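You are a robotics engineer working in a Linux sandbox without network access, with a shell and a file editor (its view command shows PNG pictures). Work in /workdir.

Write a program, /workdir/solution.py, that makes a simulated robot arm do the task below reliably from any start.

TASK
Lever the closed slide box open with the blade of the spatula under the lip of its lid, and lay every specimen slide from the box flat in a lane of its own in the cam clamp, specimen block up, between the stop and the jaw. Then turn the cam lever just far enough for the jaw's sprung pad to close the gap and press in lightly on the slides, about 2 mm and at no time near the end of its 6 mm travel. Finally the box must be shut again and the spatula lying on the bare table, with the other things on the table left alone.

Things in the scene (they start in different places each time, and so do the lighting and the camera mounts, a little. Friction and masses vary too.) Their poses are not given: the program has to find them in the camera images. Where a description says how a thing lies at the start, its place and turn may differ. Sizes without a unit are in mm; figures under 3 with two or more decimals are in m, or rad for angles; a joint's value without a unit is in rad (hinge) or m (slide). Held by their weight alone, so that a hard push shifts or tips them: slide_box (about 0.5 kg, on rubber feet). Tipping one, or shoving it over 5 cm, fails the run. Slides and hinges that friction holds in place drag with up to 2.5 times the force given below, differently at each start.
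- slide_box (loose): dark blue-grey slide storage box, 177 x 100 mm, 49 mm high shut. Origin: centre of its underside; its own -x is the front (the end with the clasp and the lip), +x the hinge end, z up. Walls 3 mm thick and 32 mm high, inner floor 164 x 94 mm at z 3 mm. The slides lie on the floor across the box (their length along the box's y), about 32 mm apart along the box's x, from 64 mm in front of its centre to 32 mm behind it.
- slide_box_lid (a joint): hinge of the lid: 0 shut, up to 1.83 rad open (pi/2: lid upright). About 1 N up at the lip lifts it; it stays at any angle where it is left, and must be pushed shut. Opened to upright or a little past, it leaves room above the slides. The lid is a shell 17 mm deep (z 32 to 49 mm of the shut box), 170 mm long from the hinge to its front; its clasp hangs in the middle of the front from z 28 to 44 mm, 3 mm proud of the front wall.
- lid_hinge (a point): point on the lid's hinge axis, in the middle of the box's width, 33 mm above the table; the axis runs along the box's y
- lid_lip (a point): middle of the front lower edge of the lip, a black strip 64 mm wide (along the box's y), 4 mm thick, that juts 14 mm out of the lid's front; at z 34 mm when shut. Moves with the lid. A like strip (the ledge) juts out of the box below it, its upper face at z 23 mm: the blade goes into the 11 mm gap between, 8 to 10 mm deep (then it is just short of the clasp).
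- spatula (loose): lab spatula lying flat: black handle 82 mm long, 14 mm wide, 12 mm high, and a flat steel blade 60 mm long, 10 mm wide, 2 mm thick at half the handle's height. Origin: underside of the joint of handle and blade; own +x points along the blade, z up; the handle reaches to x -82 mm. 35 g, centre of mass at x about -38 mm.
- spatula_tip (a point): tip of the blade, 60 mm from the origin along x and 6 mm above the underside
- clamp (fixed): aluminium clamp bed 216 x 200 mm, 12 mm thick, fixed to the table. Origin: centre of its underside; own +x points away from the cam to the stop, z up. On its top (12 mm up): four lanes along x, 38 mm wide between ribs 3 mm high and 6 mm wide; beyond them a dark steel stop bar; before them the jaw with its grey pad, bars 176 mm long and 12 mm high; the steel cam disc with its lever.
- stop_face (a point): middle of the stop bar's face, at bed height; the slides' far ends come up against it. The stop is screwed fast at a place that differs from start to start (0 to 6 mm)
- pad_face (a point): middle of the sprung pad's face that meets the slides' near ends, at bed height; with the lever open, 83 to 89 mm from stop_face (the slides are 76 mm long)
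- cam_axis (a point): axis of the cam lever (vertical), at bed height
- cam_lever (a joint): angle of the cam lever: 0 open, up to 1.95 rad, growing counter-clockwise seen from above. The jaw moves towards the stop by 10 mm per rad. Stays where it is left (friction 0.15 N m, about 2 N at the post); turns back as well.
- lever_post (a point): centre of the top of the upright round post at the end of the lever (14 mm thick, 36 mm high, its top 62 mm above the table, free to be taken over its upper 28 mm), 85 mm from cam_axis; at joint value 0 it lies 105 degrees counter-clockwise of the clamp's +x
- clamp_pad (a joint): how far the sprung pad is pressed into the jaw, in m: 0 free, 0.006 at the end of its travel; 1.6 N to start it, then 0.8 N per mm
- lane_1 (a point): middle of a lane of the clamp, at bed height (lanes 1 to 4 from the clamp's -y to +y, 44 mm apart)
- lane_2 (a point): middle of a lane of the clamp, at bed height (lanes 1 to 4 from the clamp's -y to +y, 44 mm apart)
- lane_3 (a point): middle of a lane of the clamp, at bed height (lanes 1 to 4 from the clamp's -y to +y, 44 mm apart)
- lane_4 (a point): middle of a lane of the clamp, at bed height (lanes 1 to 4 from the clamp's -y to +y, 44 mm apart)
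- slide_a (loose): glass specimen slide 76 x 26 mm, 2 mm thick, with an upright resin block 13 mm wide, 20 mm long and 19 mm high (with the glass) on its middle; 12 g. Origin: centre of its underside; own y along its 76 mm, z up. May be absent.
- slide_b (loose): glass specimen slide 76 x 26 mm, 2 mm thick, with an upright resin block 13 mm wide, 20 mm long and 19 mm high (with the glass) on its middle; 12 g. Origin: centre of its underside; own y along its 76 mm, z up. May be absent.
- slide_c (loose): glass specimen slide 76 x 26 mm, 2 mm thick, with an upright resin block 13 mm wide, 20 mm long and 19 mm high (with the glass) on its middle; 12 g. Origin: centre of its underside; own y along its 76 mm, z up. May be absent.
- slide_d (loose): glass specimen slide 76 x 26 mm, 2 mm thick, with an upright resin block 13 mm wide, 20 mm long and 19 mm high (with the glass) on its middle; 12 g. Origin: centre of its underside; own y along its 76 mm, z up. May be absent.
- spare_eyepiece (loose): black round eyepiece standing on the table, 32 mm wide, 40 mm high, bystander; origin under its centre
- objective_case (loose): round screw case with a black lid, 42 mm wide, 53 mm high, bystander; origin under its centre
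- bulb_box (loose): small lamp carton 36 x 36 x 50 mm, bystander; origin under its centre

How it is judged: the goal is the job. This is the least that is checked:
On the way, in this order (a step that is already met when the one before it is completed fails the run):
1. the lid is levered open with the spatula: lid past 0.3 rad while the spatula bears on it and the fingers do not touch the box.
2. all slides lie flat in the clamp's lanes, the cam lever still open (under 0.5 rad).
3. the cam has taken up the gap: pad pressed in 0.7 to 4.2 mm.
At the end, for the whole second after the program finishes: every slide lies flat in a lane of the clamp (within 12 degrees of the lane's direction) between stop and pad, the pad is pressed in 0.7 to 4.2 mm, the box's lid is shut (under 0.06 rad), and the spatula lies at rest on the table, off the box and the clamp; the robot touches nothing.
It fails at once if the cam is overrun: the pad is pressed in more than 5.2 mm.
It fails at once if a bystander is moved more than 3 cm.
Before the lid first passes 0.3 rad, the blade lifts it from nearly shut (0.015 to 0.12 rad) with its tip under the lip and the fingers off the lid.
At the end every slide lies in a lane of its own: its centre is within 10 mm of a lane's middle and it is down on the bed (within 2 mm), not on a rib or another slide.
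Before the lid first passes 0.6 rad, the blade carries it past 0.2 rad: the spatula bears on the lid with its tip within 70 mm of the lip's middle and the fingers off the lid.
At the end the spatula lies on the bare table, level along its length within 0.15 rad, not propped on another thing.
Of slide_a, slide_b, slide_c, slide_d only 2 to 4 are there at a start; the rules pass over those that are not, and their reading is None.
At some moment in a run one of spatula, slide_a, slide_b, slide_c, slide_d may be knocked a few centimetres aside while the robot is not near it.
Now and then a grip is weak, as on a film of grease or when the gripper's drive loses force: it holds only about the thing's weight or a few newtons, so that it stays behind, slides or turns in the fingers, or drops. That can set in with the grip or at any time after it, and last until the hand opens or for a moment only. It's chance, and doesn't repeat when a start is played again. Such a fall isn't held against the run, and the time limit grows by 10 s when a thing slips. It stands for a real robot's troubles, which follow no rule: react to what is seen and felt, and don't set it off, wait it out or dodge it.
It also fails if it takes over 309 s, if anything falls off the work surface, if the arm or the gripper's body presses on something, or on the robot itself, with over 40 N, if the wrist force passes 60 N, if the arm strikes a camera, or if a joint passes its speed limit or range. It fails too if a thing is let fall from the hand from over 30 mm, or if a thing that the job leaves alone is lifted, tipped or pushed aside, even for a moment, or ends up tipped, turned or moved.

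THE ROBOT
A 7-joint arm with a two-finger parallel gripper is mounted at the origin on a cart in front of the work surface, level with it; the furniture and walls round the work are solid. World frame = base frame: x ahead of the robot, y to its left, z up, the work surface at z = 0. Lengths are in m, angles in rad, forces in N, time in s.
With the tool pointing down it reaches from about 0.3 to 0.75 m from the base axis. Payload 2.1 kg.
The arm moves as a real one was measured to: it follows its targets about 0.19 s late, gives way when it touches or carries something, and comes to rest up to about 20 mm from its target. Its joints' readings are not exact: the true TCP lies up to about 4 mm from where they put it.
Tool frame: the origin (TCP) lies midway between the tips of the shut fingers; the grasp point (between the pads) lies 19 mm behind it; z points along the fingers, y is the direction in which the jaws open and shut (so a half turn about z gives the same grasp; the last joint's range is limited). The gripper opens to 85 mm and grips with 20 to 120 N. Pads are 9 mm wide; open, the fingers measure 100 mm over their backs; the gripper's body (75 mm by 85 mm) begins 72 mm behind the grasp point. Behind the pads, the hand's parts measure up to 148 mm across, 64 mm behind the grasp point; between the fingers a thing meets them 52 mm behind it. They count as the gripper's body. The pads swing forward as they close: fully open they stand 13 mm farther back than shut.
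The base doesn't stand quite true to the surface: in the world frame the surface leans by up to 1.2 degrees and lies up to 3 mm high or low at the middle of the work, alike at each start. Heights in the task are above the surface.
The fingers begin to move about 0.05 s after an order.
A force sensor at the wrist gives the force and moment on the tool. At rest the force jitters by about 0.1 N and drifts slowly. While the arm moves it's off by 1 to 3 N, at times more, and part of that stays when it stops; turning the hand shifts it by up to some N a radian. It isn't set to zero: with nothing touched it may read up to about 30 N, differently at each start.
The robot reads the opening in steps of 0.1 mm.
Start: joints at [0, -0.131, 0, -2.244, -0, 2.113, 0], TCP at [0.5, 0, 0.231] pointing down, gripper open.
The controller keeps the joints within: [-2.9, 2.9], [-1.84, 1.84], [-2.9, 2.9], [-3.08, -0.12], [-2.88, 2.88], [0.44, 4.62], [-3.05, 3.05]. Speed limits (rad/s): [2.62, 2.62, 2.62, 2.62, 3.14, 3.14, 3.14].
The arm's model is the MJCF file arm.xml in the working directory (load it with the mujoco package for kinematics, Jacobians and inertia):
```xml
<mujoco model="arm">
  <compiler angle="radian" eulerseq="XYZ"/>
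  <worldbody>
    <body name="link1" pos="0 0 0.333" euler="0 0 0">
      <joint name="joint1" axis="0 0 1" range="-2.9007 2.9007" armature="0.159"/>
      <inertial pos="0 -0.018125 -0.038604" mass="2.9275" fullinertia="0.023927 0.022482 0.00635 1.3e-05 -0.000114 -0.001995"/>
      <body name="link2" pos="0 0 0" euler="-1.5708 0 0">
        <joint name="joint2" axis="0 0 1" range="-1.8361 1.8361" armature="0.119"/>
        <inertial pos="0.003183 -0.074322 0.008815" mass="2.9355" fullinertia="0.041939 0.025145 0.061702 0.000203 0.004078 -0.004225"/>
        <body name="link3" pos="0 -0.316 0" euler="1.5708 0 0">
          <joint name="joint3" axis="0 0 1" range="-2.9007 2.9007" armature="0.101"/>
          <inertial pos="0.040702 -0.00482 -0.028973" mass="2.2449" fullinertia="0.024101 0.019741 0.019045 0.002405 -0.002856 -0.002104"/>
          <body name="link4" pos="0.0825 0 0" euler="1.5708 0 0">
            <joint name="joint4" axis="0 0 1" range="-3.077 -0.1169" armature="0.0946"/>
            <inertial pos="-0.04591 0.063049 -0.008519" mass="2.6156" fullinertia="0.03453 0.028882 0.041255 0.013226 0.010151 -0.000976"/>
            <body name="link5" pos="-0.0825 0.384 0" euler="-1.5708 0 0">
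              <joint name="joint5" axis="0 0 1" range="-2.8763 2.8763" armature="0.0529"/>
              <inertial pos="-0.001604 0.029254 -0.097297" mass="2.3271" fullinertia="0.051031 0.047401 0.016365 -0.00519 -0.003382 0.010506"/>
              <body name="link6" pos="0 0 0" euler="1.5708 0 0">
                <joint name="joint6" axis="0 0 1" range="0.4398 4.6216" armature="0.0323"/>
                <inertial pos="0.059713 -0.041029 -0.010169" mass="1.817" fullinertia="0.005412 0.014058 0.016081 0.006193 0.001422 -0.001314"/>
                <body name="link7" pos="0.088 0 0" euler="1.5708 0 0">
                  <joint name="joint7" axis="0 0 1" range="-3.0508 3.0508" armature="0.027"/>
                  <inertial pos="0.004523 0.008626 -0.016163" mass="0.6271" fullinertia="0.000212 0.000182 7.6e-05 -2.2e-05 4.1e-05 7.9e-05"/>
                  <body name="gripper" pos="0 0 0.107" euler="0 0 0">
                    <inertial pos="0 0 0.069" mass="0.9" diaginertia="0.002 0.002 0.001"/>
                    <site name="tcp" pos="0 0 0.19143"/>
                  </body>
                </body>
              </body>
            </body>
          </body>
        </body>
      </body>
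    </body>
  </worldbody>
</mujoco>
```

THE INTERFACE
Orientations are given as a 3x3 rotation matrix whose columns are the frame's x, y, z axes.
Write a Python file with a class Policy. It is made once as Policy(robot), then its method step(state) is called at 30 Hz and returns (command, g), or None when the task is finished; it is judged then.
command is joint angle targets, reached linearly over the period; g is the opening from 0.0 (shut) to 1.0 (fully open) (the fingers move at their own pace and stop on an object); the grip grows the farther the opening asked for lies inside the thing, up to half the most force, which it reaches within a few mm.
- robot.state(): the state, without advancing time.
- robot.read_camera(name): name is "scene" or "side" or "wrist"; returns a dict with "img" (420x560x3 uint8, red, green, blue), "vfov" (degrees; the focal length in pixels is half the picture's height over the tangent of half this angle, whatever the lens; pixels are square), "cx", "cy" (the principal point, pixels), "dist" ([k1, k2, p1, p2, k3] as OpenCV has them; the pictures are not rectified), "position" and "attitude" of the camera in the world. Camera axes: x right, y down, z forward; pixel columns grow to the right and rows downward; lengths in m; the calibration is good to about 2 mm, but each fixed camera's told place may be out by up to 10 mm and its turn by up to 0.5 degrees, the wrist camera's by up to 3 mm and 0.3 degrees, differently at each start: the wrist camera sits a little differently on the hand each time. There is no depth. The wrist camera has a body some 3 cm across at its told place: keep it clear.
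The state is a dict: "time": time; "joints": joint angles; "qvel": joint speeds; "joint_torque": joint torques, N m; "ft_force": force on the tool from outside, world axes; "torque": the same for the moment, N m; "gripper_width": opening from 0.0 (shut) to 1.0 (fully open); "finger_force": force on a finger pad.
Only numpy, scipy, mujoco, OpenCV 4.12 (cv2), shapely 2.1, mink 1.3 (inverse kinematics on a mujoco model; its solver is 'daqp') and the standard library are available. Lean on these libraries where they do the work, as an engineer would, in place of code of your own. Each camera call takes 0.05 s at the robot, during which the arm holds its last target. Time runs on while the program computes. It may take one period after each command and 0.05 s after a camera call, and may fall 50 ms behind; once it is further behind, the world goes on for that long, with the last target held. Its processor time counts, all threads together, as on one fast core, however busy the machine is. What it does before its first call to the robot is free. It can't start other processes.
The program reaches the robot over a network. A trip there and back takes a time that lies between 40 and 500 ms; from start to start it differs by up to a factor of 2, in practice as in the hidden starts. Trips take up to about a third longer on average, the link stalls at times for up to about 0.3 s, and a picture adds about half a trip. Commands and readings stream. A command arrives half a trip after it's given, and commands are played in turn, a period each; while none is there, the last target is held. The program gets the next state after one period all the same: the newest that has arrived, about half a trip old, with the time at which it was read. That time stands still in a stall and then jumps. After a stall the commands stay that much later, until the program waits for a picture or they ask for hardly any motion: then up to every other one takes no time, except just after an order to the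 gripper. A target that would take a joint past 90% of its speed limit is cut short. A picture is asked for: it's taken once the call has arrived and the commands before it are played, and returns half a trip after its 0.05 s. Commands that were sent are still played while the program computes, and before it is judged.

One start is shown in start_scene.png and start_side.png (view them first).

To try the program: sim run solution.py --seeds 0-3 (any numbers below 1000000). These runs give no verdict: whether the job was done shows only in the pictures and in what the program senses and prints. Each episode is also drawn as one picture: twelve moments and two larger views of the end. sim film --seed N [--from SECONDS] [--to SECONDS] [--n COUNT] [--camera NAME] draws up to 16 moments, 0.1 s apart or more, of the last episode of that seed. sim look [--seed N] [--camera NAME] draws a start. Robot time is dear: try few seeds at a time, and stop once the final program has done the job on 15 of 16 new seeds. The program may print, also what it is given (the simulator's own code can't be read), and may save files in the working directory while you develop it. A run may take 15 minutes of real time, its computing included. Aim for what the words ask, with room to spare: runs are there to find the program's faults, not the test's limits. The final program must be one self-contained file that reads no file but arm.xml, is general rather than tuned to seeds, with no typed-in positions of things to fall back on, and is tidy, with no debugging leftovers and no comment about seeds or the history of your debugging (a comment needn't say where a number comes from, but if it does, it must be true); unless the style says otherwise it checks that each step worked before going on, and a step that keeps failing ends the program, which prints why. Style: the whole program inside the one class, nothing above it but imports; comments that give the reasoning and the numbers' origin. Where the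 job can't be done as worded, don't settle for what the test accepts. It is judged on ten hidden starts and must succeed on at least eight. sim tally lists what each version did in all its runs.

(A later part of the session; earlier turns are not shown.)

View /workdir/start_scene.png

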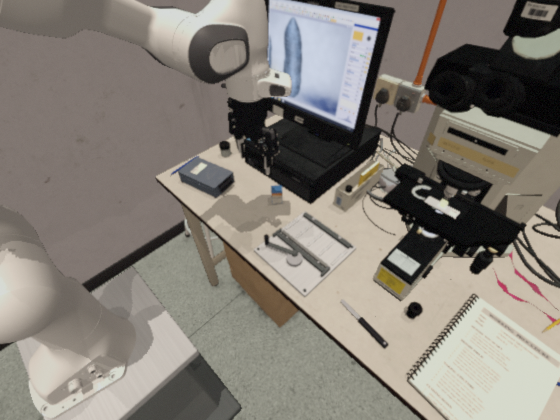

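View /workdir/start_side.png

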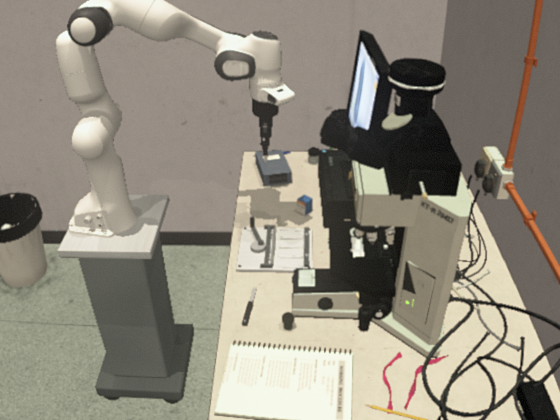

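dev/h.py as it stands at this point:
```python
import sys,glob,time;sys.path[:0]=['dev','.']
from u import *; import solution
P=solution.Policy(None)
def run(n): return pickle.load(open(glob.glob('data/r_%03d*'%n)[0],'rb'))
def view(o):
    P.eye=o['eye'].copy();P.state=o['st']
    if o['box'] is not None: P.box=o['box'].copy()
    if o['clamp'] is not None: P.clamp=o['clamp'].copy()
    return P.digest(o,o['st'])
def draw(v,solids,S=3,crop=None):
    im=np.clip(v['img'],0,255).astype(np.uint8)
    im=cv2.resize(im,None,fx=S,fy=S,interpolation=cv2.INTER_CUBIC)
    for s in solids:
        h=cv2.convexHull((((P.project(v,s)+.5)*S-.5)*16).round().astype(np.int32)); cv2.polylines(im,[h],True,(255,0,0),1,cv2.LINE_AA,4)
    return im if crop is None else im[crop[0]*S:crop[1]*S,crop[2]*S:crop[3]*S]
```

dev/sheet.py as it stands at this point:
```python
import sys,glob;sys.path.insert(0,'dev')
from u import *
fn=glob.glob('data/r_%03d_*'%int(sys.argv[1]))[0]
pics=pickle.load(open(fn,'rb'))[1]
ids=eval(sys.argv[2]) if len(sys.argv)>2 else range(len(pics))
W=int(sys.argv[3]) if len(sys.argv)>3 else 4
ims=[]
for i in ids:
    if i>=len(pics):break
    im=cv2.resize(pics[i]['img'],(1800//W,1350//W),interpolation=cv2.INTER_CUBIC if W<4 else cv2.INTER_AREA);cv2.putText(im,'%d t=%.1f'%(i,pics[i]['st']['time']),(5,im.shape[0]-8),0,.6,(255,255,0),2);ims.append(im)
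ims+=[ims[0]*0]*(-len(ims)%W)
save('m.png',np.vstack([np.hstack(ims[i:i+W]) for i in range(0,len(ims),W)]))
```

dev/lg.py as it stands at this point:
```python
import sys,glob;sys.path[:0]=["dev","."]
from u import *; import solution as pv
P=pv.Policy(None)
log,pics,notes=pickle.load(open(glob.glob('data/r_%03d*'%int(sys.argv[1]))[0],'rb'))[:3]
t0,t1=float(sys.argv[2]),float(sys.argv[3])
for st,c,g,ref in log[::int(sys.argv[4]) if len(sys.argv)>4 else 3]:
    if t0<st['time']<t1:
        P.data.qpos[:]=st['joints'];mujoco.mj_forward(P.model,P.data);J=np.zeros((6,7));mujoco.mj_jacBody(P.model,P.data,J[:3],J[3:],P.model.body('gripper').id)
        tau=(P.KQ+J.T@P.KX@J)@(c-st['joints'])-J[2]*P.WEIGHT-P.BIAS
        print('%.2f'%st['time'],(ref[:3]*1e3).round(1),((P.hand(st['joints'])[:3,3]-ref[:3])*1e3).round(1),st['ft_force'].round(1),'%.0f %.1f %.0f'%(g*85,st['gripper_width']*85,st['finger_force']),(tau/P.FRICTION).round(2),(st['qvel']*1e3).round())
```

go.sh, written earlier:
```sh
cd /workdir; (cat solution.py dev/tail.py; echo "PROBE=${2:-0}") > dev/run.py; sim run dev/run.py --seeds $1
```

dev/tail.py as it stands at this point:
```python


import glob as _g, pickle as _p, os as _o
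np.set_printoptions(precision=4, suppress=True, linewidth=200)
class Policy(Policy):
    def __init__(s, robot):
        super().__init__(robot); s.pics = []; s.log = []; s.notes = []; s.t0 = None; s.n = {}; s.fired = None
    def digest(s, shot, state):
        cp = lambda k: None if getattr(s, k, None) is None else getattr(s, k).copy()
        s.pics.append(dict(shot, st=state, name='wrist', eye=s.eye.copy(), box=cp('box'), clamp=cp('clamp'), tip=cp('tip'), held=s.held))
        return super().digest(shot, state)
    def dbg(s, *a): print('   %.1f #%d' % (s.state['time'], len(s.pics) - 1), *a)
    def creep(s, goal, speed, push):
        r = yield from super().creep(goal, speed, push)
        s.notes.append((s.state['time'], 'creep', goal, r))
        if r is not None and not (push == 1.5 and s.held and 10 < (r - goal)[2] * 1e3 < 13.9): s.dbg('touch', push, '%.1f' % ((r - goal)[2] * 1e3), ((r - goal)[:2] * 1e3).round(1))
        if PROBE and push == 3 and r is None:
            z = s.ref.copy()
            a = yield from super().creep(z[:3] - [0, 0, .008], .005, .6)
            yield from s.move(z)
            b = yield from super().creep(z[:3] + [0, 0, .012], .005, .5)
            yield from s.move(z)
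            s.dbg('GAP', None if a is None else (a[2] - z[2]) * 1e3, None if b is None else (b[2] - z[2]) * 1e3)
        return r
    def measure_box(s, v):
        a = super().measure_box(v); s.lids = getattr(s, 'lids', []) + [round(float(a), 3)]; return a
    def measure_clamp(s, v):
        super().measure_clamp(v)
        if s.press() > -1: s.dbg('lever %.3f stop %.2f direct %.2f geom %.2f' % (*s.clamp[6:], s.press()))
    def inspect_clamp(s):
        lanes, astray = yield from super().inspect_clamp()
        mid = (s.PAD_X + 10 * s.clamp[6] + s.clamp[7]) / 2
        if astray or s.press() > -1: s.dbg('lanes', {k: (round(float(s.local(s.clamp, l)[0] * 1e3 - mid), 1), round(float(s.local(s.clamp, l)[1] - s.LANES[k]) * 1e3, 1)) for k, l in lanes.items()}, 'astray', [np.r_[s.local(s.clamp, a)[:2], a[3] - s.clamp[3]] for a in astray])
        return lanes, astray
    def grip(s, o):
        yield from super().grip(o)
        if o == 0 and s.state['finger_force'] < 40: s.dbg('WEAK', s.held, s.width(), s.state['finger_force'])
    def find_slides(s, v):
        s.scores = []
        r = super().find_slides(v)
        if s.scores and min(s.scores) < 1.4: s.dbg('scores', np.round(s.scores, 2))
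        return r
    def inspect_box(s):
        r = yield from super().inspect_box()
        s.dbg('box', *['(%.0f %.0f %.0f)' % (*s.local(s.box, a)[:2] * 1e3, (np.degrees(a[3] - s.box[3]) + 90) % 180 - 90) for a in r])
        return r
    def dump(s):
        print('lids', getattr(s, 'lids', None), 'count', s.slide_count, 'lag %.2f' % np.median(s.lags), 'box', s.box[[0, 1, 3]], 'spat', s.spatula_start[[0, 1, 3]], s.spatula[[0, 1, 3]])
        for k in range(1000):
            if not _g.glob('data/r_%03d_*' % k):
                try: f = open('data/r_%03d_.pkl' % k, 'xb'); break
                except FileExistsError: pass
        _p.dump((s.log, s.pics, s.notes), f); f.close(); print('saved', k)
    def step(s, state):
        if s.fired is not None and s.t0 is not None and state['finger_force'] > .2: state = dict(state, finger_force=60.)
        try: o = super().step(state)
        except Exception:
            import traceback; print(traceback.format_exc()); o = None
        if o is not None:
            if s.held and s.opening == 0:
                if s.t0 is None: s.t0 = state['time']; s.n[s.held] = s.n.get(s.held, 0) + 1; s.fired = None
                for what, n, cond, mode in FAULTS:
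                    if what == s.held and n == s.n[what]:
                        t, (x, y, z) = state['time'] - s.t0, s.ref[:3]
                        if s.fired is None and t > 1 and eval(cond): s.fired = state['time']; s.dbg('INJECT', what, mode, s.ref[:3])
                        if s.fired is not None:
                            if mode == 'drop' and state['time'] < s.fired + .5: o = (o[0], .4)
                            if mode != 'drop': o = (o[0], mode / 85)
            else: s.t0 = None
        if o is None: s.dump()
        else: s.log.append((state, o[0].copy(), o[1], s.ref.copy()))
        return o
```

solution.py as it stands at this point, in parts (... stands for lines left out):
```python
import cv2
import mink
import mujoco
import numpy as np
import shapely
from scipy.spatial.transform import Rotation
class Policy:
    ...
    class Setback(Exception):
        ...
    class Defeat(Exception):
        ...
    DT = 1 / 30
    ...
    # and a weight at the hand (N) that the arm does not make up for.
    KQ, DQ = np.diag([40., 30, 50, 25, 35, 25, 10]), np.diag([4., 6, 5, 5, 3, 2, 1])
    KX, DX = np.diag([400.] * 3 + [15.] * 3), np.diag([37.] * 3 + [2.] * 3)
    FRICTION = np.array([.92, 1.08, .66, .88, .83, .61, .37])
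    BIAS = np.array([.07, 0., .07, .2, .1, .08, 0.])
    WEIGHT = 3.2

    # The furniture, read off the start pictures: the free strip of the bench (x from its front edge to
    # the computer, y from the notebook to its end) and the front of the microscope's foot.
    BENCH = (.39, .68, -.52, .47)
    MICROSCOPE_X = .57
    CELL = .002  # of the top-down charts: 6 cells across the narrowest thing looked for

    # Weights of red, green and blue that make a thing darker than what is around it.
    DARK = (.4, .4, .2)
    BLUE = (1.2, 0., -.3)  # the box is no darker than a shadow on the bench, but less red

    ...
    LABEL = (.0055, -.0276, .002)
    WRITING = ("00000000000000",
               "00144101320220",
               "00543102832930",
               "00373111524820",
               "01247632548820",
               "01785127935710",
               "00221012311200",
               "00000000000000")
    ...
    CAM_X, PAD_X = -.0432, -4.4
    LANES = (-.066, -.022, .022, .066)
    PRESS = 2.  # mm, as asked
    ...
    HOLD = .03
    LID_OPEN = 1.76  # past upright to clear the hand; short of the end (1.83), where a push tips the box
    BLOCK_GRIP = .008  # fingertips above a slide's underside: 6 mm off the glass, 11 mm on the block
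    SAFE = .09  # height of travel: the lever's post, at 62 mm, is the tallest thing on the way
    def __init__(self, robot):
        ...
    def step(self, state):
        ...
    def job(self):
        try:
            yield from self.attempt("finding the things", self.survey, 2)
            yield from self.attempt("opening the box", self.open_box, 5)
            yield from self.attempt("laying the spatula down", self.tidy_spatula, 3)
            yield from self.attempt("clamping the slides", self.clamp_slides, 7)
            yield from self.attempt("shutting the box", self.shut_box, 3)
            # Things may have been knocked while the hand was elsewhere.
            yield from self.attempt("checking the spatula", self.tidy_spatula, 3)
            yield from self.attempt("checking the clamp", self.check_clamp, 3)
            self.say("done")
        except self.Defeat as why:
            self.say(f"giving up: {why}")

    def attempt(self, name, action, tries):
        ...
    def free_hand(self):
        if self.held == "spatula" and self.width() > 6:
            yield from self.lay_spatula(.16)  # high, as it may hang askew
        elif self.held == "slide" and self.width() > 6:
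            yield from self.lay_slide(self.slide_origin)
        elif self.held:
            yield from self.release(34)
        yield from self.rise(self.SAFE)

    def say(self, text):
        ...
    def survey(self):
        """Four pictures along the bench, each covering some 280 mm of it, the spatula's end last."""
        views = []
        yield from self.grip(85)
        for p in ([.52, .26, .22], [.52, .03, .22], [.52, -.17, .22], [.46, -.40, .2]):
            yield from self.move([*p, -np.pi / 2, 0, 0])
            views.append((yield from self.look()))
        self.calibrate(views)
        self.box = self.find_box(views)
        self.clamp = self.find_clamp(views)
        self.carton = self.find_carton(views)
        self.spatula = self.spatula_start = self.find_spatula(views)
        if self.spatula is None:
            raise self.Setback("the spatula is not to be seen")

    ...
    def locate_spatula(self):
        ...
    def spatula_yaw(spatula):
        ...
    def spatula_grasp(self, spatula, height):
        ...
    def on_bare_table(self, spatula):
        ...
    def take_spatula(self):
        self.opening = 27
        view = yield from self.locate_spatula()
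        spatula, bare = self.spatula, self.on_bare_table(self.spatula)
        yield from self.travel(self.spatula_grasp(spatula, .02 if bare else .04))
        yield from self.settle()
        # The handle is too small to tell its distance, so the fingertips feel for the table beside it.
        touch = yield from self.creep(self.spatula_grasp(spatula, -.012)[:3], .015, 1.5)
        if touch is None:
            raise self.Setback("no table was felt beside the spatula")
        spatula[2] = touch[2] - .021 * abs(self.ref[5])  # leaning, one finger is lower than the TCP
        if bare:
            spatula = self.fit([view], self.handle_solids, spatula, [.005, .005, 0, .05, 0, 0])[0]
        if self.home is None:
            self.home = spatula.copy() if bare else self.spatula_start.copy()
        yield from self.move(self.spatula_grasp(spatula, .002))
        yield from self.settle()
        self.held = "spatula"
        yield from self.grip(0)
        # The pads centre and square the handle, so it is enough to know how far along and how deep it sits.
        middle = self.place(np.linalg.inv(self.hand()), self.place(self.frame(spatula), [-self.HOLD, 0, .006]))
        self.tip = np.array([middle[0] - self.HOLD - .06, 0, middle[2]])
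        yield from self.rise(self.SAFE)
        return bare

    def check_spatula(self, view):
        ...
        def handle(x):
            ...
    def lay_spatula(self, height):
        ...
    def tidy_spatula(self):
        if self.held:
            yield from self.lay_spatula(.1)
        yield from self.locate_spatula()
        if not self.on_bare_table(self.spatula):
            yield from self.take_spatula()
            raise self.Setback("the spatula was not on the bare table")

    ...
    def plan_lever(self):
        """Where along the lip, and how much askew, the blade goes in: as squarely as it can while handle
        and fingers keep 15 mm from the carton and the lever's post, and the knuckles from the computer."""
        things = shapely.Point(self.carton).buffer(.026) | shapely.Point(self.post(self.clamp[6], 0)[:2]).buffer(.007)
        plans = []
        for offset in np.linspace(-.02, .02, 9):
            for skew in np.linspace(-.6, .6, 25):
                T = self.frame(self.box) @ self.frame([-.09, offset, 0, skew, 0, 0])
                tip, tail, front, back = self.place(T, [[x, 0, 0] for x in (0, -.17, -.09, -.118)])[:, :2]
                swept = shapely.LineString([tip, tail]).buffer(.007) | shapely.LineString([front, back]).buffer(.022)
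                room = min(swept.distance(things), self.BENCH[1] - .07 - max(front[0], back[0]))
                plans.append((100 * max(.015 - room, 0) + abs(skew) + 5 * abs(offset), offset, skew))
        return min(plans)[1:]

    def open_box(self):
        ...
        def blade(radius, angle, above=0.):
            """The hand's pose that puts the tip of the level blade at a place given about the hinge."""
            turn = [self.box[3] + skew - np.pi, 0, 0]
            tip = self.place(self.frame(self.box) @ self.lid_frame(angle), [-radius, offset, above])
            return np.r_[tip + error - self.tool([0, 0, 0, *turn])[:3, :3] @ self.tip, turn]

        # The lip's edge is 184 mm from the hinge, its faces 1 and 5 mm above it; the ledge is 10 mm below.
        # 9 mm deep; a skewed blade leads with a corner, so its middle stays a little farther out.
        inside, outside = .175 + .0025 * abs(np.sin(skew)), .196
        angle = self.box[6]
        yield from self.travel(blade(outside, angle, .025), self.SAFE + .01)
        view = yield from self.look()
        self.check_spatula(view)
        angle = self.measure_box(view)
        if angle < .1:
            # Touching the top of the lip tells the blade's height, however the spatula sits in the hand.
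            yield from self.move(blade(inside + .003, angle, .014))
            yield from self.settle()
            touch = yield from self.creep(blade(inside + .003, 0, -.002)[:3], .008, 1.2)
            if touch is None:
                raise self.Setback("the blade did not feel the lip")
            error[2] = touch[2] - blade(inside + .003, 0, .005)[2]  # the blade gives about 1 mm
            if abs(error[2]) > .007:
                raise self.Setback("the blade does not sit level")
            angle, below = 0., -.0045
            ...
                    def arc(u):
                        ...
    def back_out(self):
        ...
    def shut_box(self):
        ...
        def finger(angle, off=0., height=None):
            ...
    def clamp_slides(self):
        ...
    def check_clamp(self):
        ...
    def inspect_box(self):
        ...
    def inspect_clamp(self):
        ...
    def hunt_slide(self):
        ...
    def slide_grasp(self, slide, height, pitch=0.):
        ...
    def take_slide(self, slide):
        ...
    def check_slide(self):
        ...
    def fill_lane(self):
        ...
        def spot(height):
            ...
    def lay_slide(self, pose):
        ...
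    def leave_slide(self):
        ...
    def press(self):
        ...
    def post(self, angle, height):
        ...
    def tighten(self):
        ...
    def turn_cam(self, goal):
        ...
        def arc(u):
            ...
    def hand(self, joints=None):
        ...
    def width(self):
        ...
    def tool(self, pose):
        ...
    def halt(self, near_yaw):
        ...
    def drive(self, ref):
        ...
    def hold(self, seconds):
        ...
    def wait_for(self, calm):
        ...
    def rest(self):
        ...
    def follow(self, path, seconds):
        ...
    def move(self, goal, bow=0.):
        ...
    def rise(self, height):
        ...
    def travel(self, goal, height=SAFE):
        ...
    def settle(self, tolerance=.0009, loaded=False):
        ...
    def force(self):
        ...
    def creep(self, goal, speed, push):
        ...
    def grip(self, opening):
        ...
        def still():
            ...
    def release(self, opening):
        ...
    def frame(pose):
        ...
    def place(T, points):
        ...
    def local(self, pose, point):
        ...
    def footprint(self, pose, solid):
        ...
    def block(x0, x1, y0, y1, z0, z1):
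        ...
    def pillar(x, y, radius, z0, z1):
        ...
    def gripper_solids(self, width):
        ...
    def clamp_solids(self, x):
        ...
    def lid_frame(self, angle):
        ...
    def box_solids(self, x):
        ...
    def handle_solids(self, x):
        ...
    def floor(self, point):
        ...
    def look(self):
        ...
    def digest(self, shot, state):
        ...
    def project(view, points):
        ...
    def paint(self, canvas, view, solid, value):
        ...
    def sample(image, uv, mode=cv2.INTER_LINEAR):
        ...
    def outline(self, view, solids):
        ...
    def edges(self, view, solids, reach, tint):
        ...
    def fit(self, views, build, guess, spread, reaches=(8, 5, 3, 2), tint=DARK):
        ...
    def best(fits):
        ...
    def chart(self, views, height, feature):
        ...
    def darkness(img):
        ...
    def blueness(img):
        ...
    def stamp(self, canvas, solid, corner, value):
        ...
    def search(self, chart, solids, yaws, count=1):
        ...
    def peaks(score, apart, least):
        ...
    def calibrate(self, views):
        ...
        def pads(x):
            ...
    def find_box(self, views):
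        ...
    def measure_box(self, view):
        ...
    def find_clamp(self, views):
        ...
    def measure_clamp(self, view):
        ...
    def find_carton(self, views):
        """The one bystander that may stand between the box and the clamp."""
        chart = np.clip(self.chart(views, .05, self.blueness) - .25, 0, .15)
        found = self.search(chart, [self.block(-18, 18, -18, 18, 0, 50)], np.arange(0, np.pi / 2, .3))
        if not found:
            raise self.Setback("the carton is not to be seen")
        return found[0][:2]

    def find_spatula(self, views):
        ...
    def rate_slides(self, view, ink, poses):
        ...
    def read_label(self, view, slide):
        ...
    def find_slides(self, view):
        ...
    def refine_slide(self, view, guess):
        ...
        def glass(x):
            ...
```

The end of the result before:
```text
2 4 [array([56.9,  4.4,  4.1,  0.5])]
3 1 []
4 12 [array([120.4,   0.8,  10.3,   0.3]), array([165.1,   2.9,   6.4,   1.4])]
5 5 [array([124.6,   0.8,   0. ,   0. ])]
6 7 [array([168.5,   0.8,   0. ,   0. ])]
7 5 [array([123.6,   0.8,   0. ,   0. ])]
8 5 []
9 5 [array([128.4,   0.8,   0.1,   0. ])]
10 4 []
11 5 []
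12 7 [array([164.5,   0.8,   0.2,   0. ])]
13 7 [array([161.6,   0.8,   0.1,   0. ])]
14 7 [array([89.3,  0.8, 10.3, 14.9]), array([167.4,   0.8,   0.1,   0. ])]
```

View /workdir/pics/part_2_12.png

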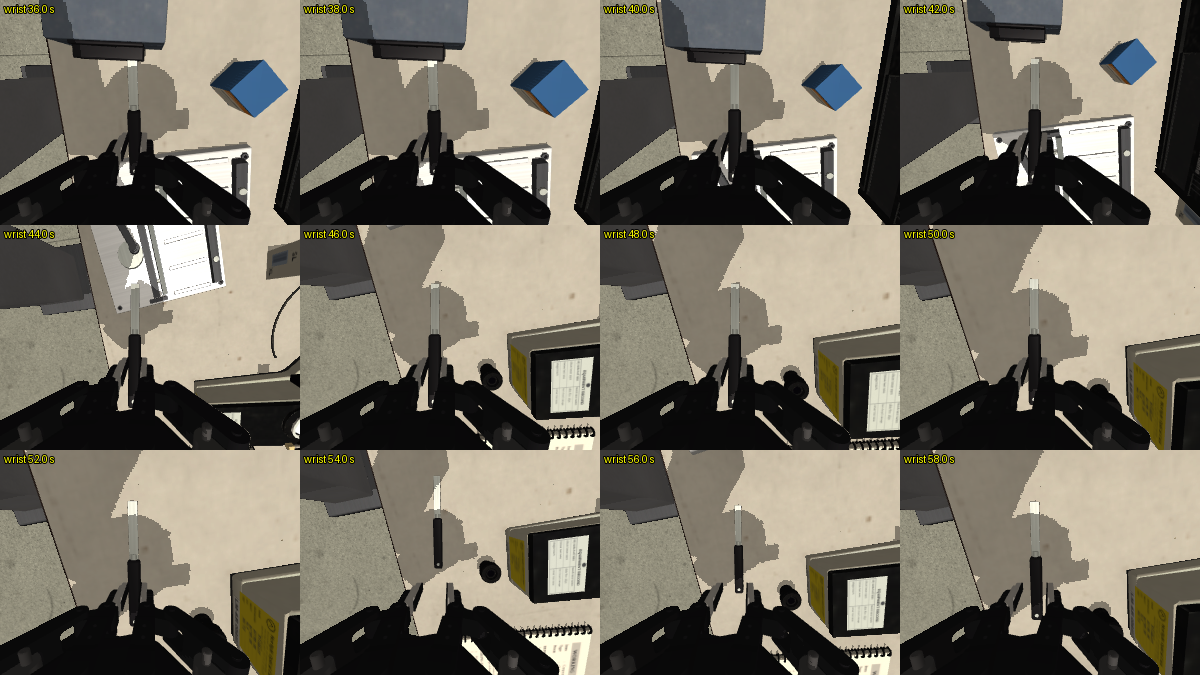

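```bash
cd /workdir && python - <<'E'
import sys;sys.path.insert(0,'dev')
from h import *
for n,a,b in((2,56,61.5),(4,119.5,131.5),(4,164.5,172),(14,88.5,100)):
    print(n,' '.join('%.1f:z%.0f/w%.1f/f%.1f'%(st['time'],ref[2]*1e3,st['gripper_width']*85,st['finger_force']) for st,c,op,ref in run(n)[0][::14] if a<st['time']<b))
E
```

```text
2 56.3:z85/w16.8/f61.2 56.8:z86/w16.8/f61.2 57.3:z76/w19.8/f2.5 57.7:z37/w19.8/f2.5 58.4:z37/w19.8/f2.5 58.9:z37/w19.8/f2.5 59.3:z23/w19.8/f2.5 59.8:z17/w19.8/f2.5 60.3:z17/w19.8/f2.5 60.7:z14/w19.9/f2.2 61.2:z14/w19.9/f2.5
4 119.8:z10/w33.5/f0.0 120.2:z19/w19.8/f2.8 120.7:z84/w19.8/f1.6 121.2:z90/w19.8/f1.6 121.7:z90/w19.8/f1.7 122.1:z90/w19.8/f1.7 122.6:z91/w19.8/f1.7 123.0:z91/w19.8/f1.7 123.9:z90/w19.8/f1.7 124.4:z86/w19.8/f1.7 124.9:z41/w19.8/f1.7 125.3:z41/w19.8/f1.7 126.0:z38/w19.8/f1.7 126.5:z38/w19.8/f1.7 127.0:z38/w19.8/f1.7 127.4:z34/w19.8/f1.7 127.9:z27/w19.8/f1.7 128.4:z20/w19.8/f1.7 128.8:z13/w19.8/f1.7 129.3:z9/w19.9/f2.4 129.8:z9/w19.9/f3.2 130.2:z17/w19.9/f0.4 130.7:z17/w19.8/f1.7 131.2:z18/w33.9/f0.0
4 165.2:z90/w19.8/f3.0 165.6:z83/w19.8/f3.4 166.1:z41/w19.8/f3.4 166.6:z41/w19.8/f3.4 167.3:z38/w19.8/f3.4 167.7:z38/w19.8/f3.4 168.2:z38/w19.8/f3.4 168.7:z33/w19.8/f3.4 169.2:z26/w19.8/f3.4 169.6:z19/w19.8/f3.4 170.1:z12/w19.8/f3.9 170.6:z12/w19.9/f3.3 171.0:z17/w19.8/f3.2 171.5:z17/w19.8/f3.4 171.9:z17/w33.9/f0.0
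14 88.7:z11/w25.6/f0.0 89.2:z37/w19.0/f15.3 89.7:z90/w19.0/f15.1 90.1:z90/w19.0/f15.1 90.6:z90/w19.0/f15.1 91.1:z90/w19.0/f15.1 91.5:z90/w19.0/f15.1 92.0:z90/w19.0/f15.1 93.0:z90/w19.0/f15.1 93.5:z90/w19.0/f15.1 94.0:z63/w19.0/f15.1 94.5:z41/w19.0/f15.1 95.2:z40/w19.0/f15.1 95.7:z37/w19.0/f15.1 96.1:z37/w19.0/f15.1 96.6:z37/w19.0/f15.1 97.0:z33/w19.0/f15.1 97.5:z26/w19.0/f15.1 98.0:z19/w19.0/f15.1 98.5:z16/w19.2/f15.1 98.9:z18/w19.2/f15.1 99.4:z19/w19.2/f14.9 99.8:z19/w19.6/f6.9
```

```bash
cd /workdir && cat > dev/clr.py <<'E'
from h import *
import shapely
for n in eval(sys.argv[1]):
    log,pics,notes=run(n)
    vs=[view(o) for o in pics[:4]];o=pics[7];v=view(o)
    for w in vs: w['p']=w['p']+w['hand'][:3,:3]@o['eye']
    ch=P.chart(vs,.038,P.darkness);ch[:,110:]=0
    e=P.search(ch,[P.pillar(0,0,16,0,40)],[0.])[0]
    car=P.find_carton(vs);sp=P.find_spatula(vs)
    worst=(9,);wc=9;we=9
    sol=P.clamp_solids(P.clamp)
    tops=[(shapely.MultiPoint(s[:,:2]).convex_hull,s[:,2].max()) for s in sol]
    for st,c,g,ref in log[::3]:
        if not 24<st['time']<45: continue
        T=P.hand(st['joints']);h=P.place(T,P.block(60,142,-7,7,-6,6)+o['tip']);fp=shapely.MultiPoint(h[:,:2]).convex_hull
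        for k,(poly,z) in enumerate(tops):
            worst=min(worst,(max(poly.distance(fp),0) if h[:,2].min()<z else np.hypot(poly.distance(fp),h[:,2].min()-z),k,st['time'],h[:,2].min()-z))
        if h[:,2].min()<.055: wc=min(wc,fp.distance(shapely.Point(car))-.0255)
    print(n,'eyepiece in spatula frame',(P.local(sp,e)[:2]*1e3).round(),'clamp clearance',np.round(worst,4),'carton',round(wc,3),'box-clamp',(P.local(P.clamp,P.box)[:2]*1e3).round())
E
python dev/clr.py 'range(5,15)'
```

```text
5 eyepiece in spatula frame [ -1. -81.] clamp clearance [ 0.0103  1.     32.2833  0.0006] carton 0.078 box-clamp [ 21. 340.]
6 eyepiece in spatula frame [-145.    1.] clamp clearance [ 0.0398  3.     24.9667  0.0322] carton 0.111 box-clamp [ -9. 409.]
7 eyepiece in spatula frame [-85. -49.] clamp clearance [ 0.0353  3.     24.3333  0.0343] carton 0.087 box-clamp [  3. 442.]
8 eyepiece in spatula frame [-68. -59.] clamp clearance [ 0.0713  7.     32.1    -0.0009] carton 0.033 box-clamp [ 72. 412.]
9 eyepiece in spatula frame [-72. -52.] clamp clearance [ 0.0005  7.     35.475   0.0005] carton 0.09 box-clamp [ 30. 296.]
10 eyepiece in spatula frame [-146.  -35.] clamp clearance [ 0.      7.     34.7167 -0.0009] carton 0.019 box-clamp [ 49. 323.]
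11 eyepiece in spatula frame [-140.  -75.] clamp clearance [ 0.0662  7.     31.5417  0.0006] carton 0.029 box-clamp [ 87. 404.]
12 eyepiece in spatula frame [-148.  -64.] clamp clearance [ 0.0242  7.     33.5417 -0.0008] carton 0.073 box-clamp [ 46. 358.]
13 eyepiece in spatula frame [-75. -69.] clamp clearance [ 0.0034  7.     32.8083 -0.0018] carton 0.082 box-clamp [-24. 288.]
14 eyepiece in spatula frame [-58. -79.] clamp clearance [ 0.0426  3.     24.4917  0.0334] carton 0.058 box-clamp [-39. 428.]
```

```bash
cd /workdir && python - <<'E'
s=open('solution.py').read()
def rep(a,b):
    global s
    assert s.count(a)==1,a
    s=s.replace(a,b)
rep('''            """The hand's pose that puts the tip of the level blade at a place given about the hinge."""
            turn = [self.box[3] + skew - np.pi, 0, 0]''','''            """The hand's pose that puts the blade's tip at a place given about the hinge. The handle may
            reach over the clamp, whose bars and lever are as high as the gap: a slope of 0.1 lifts it clear."""
            turn = [self.box[3] + skew - np.pi, -.1, 0]''')
rep("angle, below = 0., -.0045","angle, below = 0., -.005")
rep("""            yield from self.attempt("laying the spatula down", self.tidy_spatula, 3)
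""","""            yield from self.attempt("laying the spatula down", self.tidy_spatula, 3)
""")
rep("""        yield from self.locate_spatula()
        if not self.on_bare_table(self.spatula):
            yield from self.take_spatula()
            raise self.Setback("the spatula was not on the bare table")
""","""        yield from self.locate_spatula()
        if not self.on_bare_table(self.spatula):
            yield from self.take_spatula()
            raise self.Setback("the spatula was not on the bare table, so it is laid down afresh")
""")
rep("BENCH = (.39, .68, -.52, .47)","BENCH = (.39, .71, -.52, .47)")
rep("MICROSCOPE_X = .57","COMPUTER_X, MICROSCOPE_X = .68, .57")
rep("""the free strip of the bench (x from its front edge to
    # the computer, y from the notebook to its end) and the front of the microscope's foot.""","""the free strip of the bench (x from its front edge to
    # the instruments, y from the notebook to its end) and the fronts of the computer and the microscope.""")
rep("self.BENCH[1] - .07","self.COMPUTER_X - .07")
rep("""        found = self.search(chart, [self.block(-18, 18, -18, 18, 0, 50)], np.arange(0, np.pi / 2, .3))
        if not found:
            raise self.Setback("the carton is not to be seen")
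        return found[0][:2]""","""        return [pose[:2] for pose in self.search(chart, [self.block(-18, 18, -18, 18, 0, 50)], np.arange(0, np.pi / 2, .3))]""")
rep('"""The one bystander that may stand between the box and the clamp."""','"""The one bystander that may stand between the box and the clamp: a list of its place, or of none."""')
rep("self.carton = self.find_carton","self.cartons = self.find_carton")
rep("things = shapely.Point(self.carton).buffer(.026) | shapely","things = shapely.MultiPoint(self.cartons).buffer(.026) | shapely")
rep("""            if self.held:
                u = (self.carton[1] - self.ref[1]) / (goal[1] - self.ref[1] + 1e-9)
                if .15 < u < .85:
                    x = self.ref[0] + u * (goal[0] - self.ref[0])
                    bow = np.clip((self.carton[0] - .07 - x) / (4 * u * (1 - u)), -.08, 0)""","""            for x, y in self.cartons if self.held else ():
                u = (y - self.ref[1]) / (goal[1] - self.ref[1] + 1e-9)
                if .15 < u < .85:
                    straight = self.ref[0] + u * (goal[0] - self.ref[0])
                    bow = np.clip((x - .07 - straight) / (4 * u * (1 - u)), -.08, 0)""")
open('solution.py','w').write(s)
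t=open('dev/tail.py').read()
t=t.replace("    def dump(s):","""    def attempt(s, name, action, tries):
        if name == STOP: raise s.Defeat('STOP')
        return (yield from super().attempt(name, action, tries))
    def dump(s):""")
t=t.replace("'spat', s.spatula_start","'clamp', s.clamp[[0, 1, 3, 6, 7]], 'carton', s.cartons, 'spat', s.spatula_start")
open('dev/tail.py','w').write(t)
open('dev/go.sh','w').write('cd /workdir; f=dev/run$3.py; (cat solution.py dev/tail.py; echo "PROBE=${PROBE:-0}"; echo "FAULTS=[$2]"; echo "STOP=\'$4\'") > $f; sim run $f --seeds $1\n')
E
python - <<'E'
import shapely,numpy as np
print(shapely.MultiPoint([]).buffer(.1)|shapely.Point(0,0), shapely.MultiPoint([np.zeros(2)]).buffer(.1).area)
E
PROBE=1 sh dev/go.sh 4 "('spatula',1,'z>.07','drop'),('spatula',2,'len(getattr(s,\"lids\",[]))>1','drop')" a "clamping the slides" > a.txt 2>&1 &
sleep 1; sh dev/go.sh 14 "('spatula',1,'t>13','drop'),('spatula',3,'len(getattr(s,\"lids\",[]))>4 and z>.15','drop')" b "clamping the slides" > b.txt 2>&1; wait; cat a.txt b.txt
```

```text
seed 4: ran (65.84 s, 4.0 s of it while the program computed)
  peaks (forces smoothed over 0.04 s; joint_speed as a share of its limit): {'wrist_N': 4.88, 'joint_speed': 0.66}
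  printed:
       18.0 #4 touch 1.5 15.8 [-1.3  1.1]
       19.6 #4 INJECT spatula drop [ 0.4566 -0.362   0.0776]
      20.4 s  opening the box: the spatula is not in the hand
      31.4 s  opening the box: the spatula is not to be seen
      42.6 s  opening the box: the spatula is not to be seen
      53.1 s  opening the box: the spatula is not to be seen
      64.0 s  opening the box: the spatula is not to be seen
      64.0 s  giving up: opening the box failed 5 times, last because the spatula is not to be seen
    lids None count 0 lag 0.24 box [0.5157 0.2102 1.3802] clamp [ 0.5247 -0.083   0.1369  0.0461 82.9637] carton [array([0.618, 0.09 ])] spat [ 0.4593 -0.334   1.4473] [ 0.4597 -0.332   1.4572]
    saved 17
seed 4 drawn, picture: /workdir/pics/film_21_4.png
1 run
seed 14: ran (86.32 s, 5.08 s of it while the program computed)
  peaks (forces smoothed over 0.04 s; joint_speed as a share of its limit): {'wrist_N': 8.72, 'joint_speed': 0.66}
  printed:
       19.1 #4 touch 1.5 15.4 [-1.2  1.4]
       30.7 #6 touch 1.2 8.7 [0.5 1.2]
      32.3 s  opening the box: something holds the hand 13 mm off its goal
       33.3 #6 INJECT spatula drop [0.5643 0.0944 0.16  ]
      48.2 s  opening the box: the spatula is not to be seen
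      60.3 s  opening the box: the spatula is not to be seen
      72.3 s  opening the box: the spatula is not to be seen
      84.4 s  opening the box: the spatula is not to be seen
      84.4 s  giving up: opening the box failed 5 times, last because the spatula is not to be seen
    lids [-0.001] count 0 lag 0.28 box [0.5221 0.291  1.7714] clamp [ 0.5349 -0.1705  0.1048  0.0138 84.5191] carton [array([0.54 , 0.428])] spat [ 0.4338 -0.3898  1.4258] [ 0.4351 -0.3877  1.4302]
    saved 18
seed 14 drawn, picture: /workdir/pics/film_22_14.png
1 run
Traceback (most recent call last):
  File "<stdin>", line 1, in <module>
ImportError: libstdc++.so.6: cannot open shared object file: No such file or directory
```

```bash
cd /workdir && python dev/sheet.py 17 '[4,6,10]' 3; cp m.png m2.png; python dev/sheet.py 18 '[0,1,6,8,9,10]' 3; python - <<'E'
import cv2,numpy as np
cv2.imwrite('m.png',np.vstack([cv2.imread('m2.png'),cv2.imread('m.png')]))
E
python dev/lg.py 18 30.5 33 3 | cut -c1-100; sim tally | tail -4
```

View /workdir/m.png

```text
30.60 [558.6 111.8  43.4] [0.5 1.2 1.5] [ 6.5  5.5 -1.8] 0 9.9 62 [ 0.86 -0.58 -0.4   0.55  0.88 -1.
30.70 [558.6 111.8  43.4] [0.5 1.2 1.5] [ 6.6  5.5 -2. ] 0 9.9 62 [ 0.86 -0.57 -0.41  0.55  0.87 -1.
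30.80 [558.6 111.8  45.2] [ 0.4  1.2 -0.3] [ 6.7  5.5 -2.2] 0 9.9 62 [ 0.93 -3.79 -0.33  2.31  0.96 
30.87 [558.6 111.8  50.2] [ 0.4  1.2 -5.2] [ 6.6  5.5 -2.1] 0 9.9 62 [ 0.87 -2.86 -0.44  1.98  1.04 
31.00 [558.6 111.8  52. ] [ 0.5  1.2 -6.8] [ 6.6  5.6 -2.5] 0 9.9 62 [ 0.83 -1.34 -0.49  1.24  1.01 
31.09 [558.9 110.3  52. ] [ 0.2  2.6 -4.5] [ 6.4  5.1 -3.3] 0 9.9 62 [-4.01 -2.21 -3.54 -0.4  -0.96 
31.18 [560.1 104.2  52. ] [-1.3  8.4 -1.5] [ 6.3  5.2 -2.4] 0 9.9 62 [-6.2  -1.42 -5.75 -0.94 -1.02 
31.29 [561.5  97.2  52. ] [-3.2 15.1 -0.9] [ 6.3  5.9 -3.6] 0 9.9 62 [-6.13 -1.28 -5.46 -0.99 -1.1  
31.39 [562.1  94.2  52. ] [-3.3 14.9 -0.8] [ 6.3  6.4 -3.2] 0 9.9 62 [-4.38 -1.26 -3.57 -0.94 -1.11 
31.48 [562.2  94.2  51.5] [-2.2  8.4 -0.4] [ 5.9  5.5 -2.5] 0 9.9 62 [-3.75  2.44 -3.08 -1.67 -1.08 
31.60 [562.2  94.2  47. ] [-0.6  1.4  4.6] [ 6.2  5.1 -2.3] 0 9.9 62 [-1.49  5.31 -0.66 -3.3  -1.22 
31.68 [562.2  94.2  39.9] [-0.3  0.1 12.1] [ 6.2  5.5 -2.7] 0 9.9 62 [-1.06  5.52 -0.18 -3.58 -1.35 
31.79 [562.2  94.2  35.5] [-0.3  0.1 15.3] [5.6 6.3 0.5] 0 9.9 63 [-1.01  3.94 -0.12 -2.9  -1.37  1.
31.89 [562.2  94.2  35. ] [ 0.2  0.2 13.2] [4.5 6.2 5. ] 0 9.9 63 [-1.08  4.47 -0.21 -3.21 -1.24  1.
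32.00 [562.2  94.2  35. ] [ 1.2  0.2 12.5] [4.2 6.2 5.3] 0 9.9 63 [-1.09  4.53 -0.22 -3.3  -1.05  1.
32.09 [562.2  94.2  35. ] [ 2.1  0.3 12.7] [4.5 6.  5. ] 0 9.9 63 [-1.1   4.63 -0.22 -3.44 -0.97  0.
32.19 [562.2  94.2  35. ] [ 2.1  0.3 12.7] [4.5 5.8 5.2] 0 9.9 63 [-1.11  4.62 -0.23 -3.42 -0.95  0.
32.29 [564.3  94.4  47.5] [ 0.  0. -0.] [4.6 6.  5.5] 0 9.9 63 [ 1.82 -1.13 -1.26  0.07  1.16  0.02 
32.40 [564.3  94.4  49.3] [-0.   0.  -1.8] [4.5 6.1 5.5] 0 9.9 63 [ 1.14 -3.67 -1.11  2.47  1.14 -0.
32.49 [564.3  94.4  55.7] [-0.   0.  -8.3] [4.4 6.  5.5] 0 9.9 63 [ 1.16 -7.11 -1.12  4.58  1.33 -1.
32.58 [564.3  94.4  67.7] [  0.5   0.2 -18.7] [5.3 6.2 0.1] 0 9.9 63 [  1.07 -10.83  -1.17   7.17   
32.69 [564.3  94.4  84.4] [  0.5   0.3 -31. ] [ 6.3  5.6 -3.8] 0 9.9 62 [  0.97 -14.15  -1.32   9.95
32.79 [564.3  94.4 103.7] [  0.3   0.4 -43.8] [ 6.3  5.3 -4.7] 0 9.9 62 [  0.9  -16.72  -1.44  12.57
32.90 [564.3  94.4 123.1] [  0.5   0.3 -50.6] [ 7.   5.6 -4.3] 0 9.9 62 [  0.9  -17.1   -1.45  13.66
32.99 [564.3  94.4 139.7] [  0.9   0.3 -52.5] [ 7.4  5.1 -4.3] 0 9.9 62 [  0.92 -15.9   -1.4   13.34
version 11, dev/runa.py: 1 runs, on seeds 12; peak wrist force 10 N, highest fall 63 mm, largest shift of a thing to be left alone 0 mm
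version 12, dev/runa.py: 1 runs, on seeds 4; peak wrist force 5 N, highest fall 45 mm, largest shift of a thing to be left alone 0 mm
version 13, dev/runb.py: 1 runs, on seeds 14; peak wrist force 9 N, highest fall 111 mm, largest shift of a thing to be left alone 3 mm
The program as it stands hasn't run.
```

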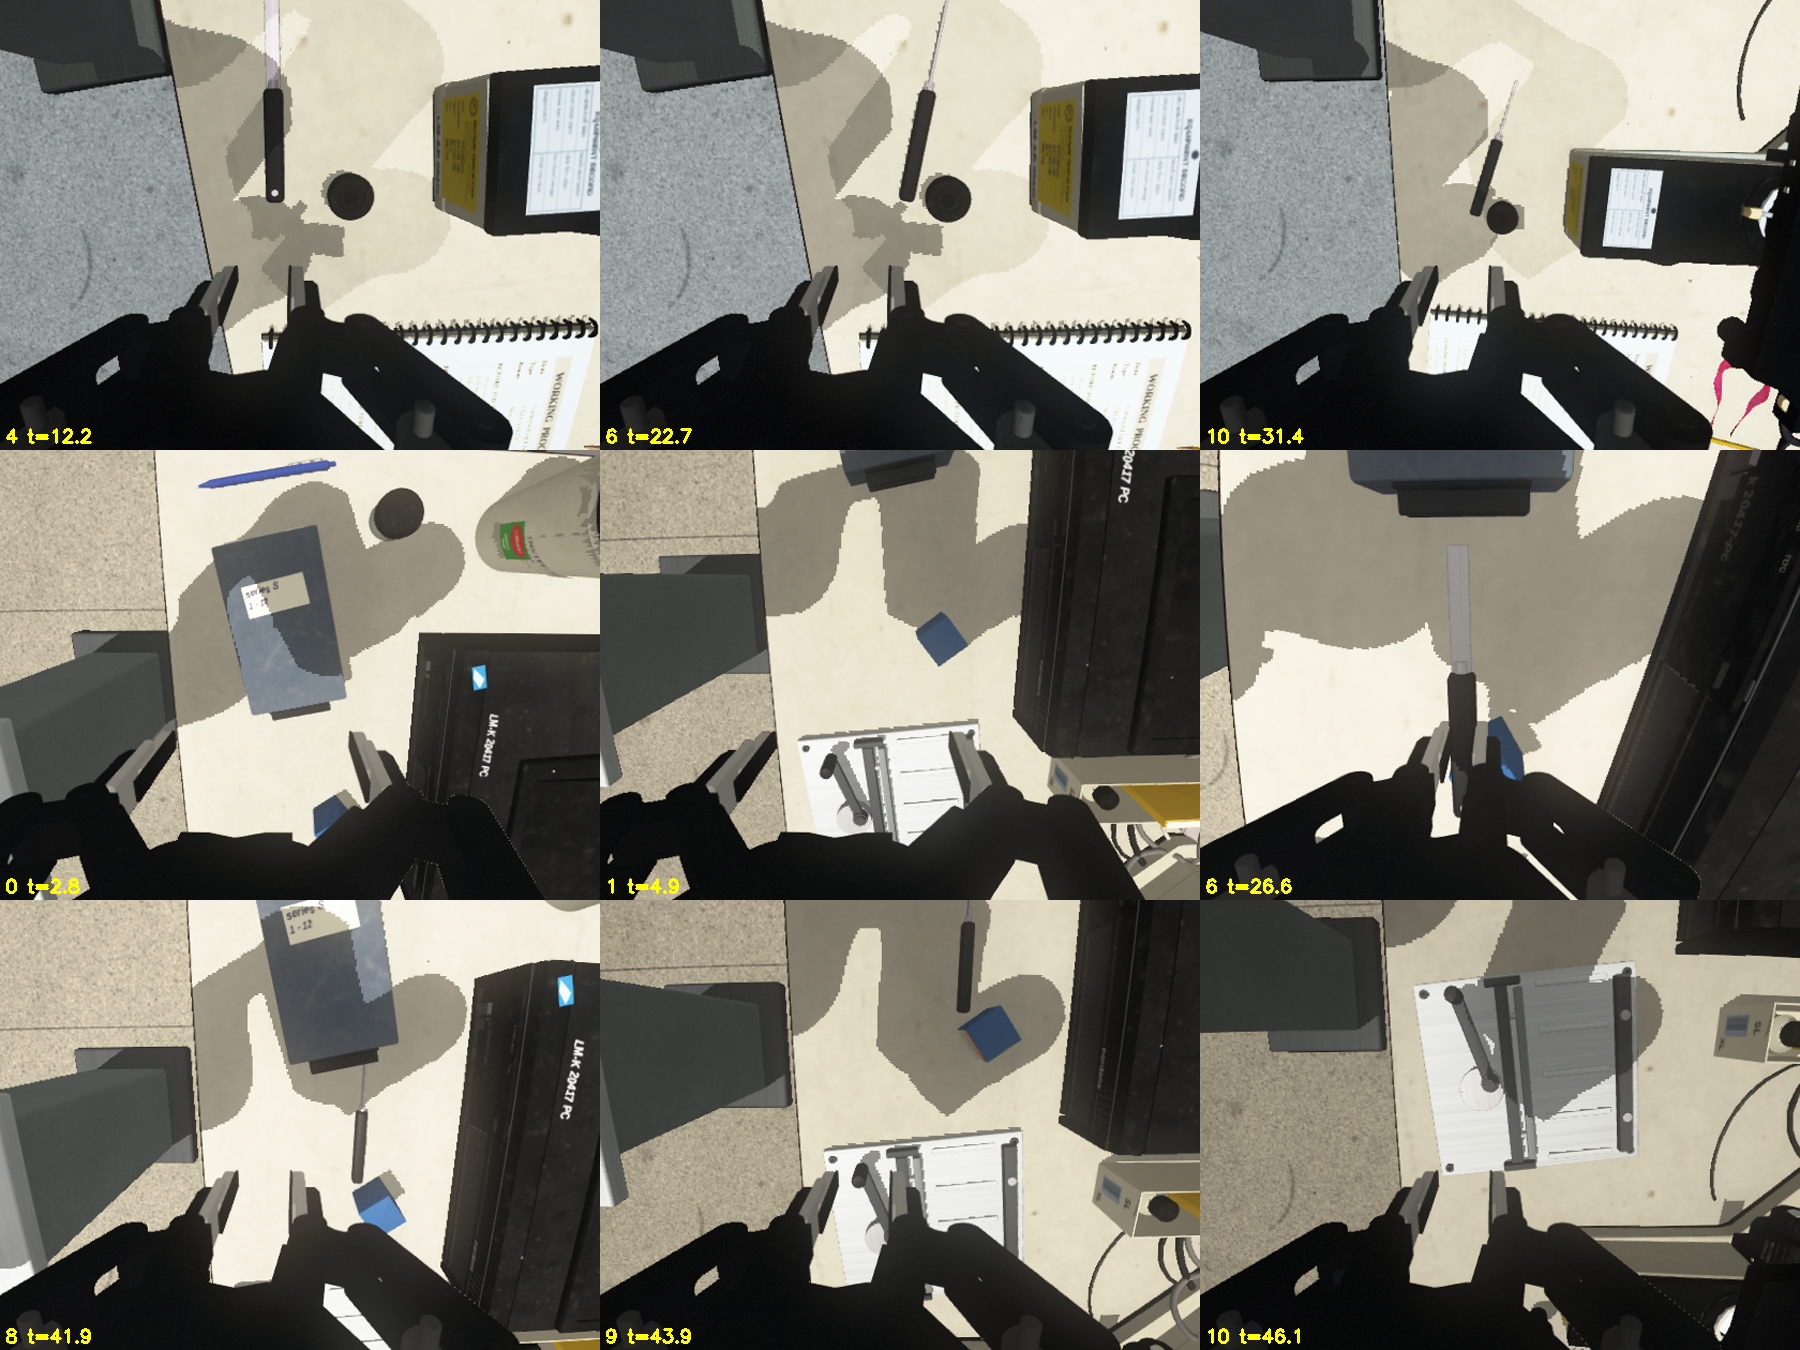

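```bash
cd /workdir && cat > dev/t12.py <<'E'
from h import *
ims=[]
for n in eval(sys.argv[1]):
    pics=run(n)[1];vs=[view(o) for o in pics[:4]];view(pics[4])
    for w in vs: w['p']=w['p']+w['hand'][:3,:3]@pics[4]['eye']
    ch=P.chart(vs,.05,P.blueness)
    c=P.find_carton(vs)
    i,j=((c[0]-P.BENCH[::2])/P.CELL).round().astype(int);bi,bj=((P.box[:2]-P.BENCH[::2])/P.CELL).round().astype(int)
    print(n,c[0].round(3),'carton %.2f box %.2f'%(np.median(ch[i-5:i+6,j-5:j+6]),np.median(ch[bi-15:bi+15,bj-30:bj])),'local',(P.local(P.box,[*c[0],0])[:2]*1e3).round())
    im=cv2.applyColorMap(np.uint8(np.clip(ch[:,200:]*400,0,255)),cv2.COLORMAP_VIRIDIS)[...,::-1].copy();cv2.circle(im,(j-200,i),13,(255,0,0));cv2.putText(im,str(n),(2,12),0,.5,(255,255,255));ims.append(im)
ims+=[ims[0]*0]*(-len(ims)%4)
save('m.png',np.vstack([np.hstack(ims[i:i+4]) for i in range(0,len(ims),4)]))
E
python dev/t12.py 'range(3,19)'
```

View /workdir/m.png

```text
3 [0.63  0.086] carton 0.38 box 0.08 local [-142. -111.]
4 [0.634 0.086] carton 0.50 box 0.14 local [-210. -144.]
5 [0.63  0.086] carton 0.38 box 0.08 local [-142. -111.]
6 [0.634 0.086] carton 0.50 box 0.14 local [-210. -144.]
7 [0.614 0.114] carton 0.46 box 0.13 local [-186. -122.]
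8 [0.588 0.068] carton 0.48 box 0.15 local [-184.  -60.]
9 [0.618 0.09 ] carton 0.38 box 0.11 local [ -99. -123.]
10 [0.572 0.102] carton 0.52 box 0.16 local [-156.  -21.]
11 [0.594 0.08 ] carton 0.49 box 0.16 local [-200.  -32.]
12 [0.594 0.102] carton 0.50 box 0.15 local [-160. -104.]
13 [0.622 0.084] carton 0.40 box 0.14 local [-148. -116.]
14 [0.612 0.058] carton 0.47 box 0.12 local [-184.  -91.]
15 [0.624 0.04 ] carton 0.42 box 0.13 local [-186.  -94.]
16 [0.596 0.122] carton 0.47 box 0.13 local [-121. -132.]
17 [0.618 0.09 ] carton 0.38 box 0.11 local [ -99. -123.]
18 [0.54  0.428] carton 0.00 box 0.08 local [133. -44.]
```

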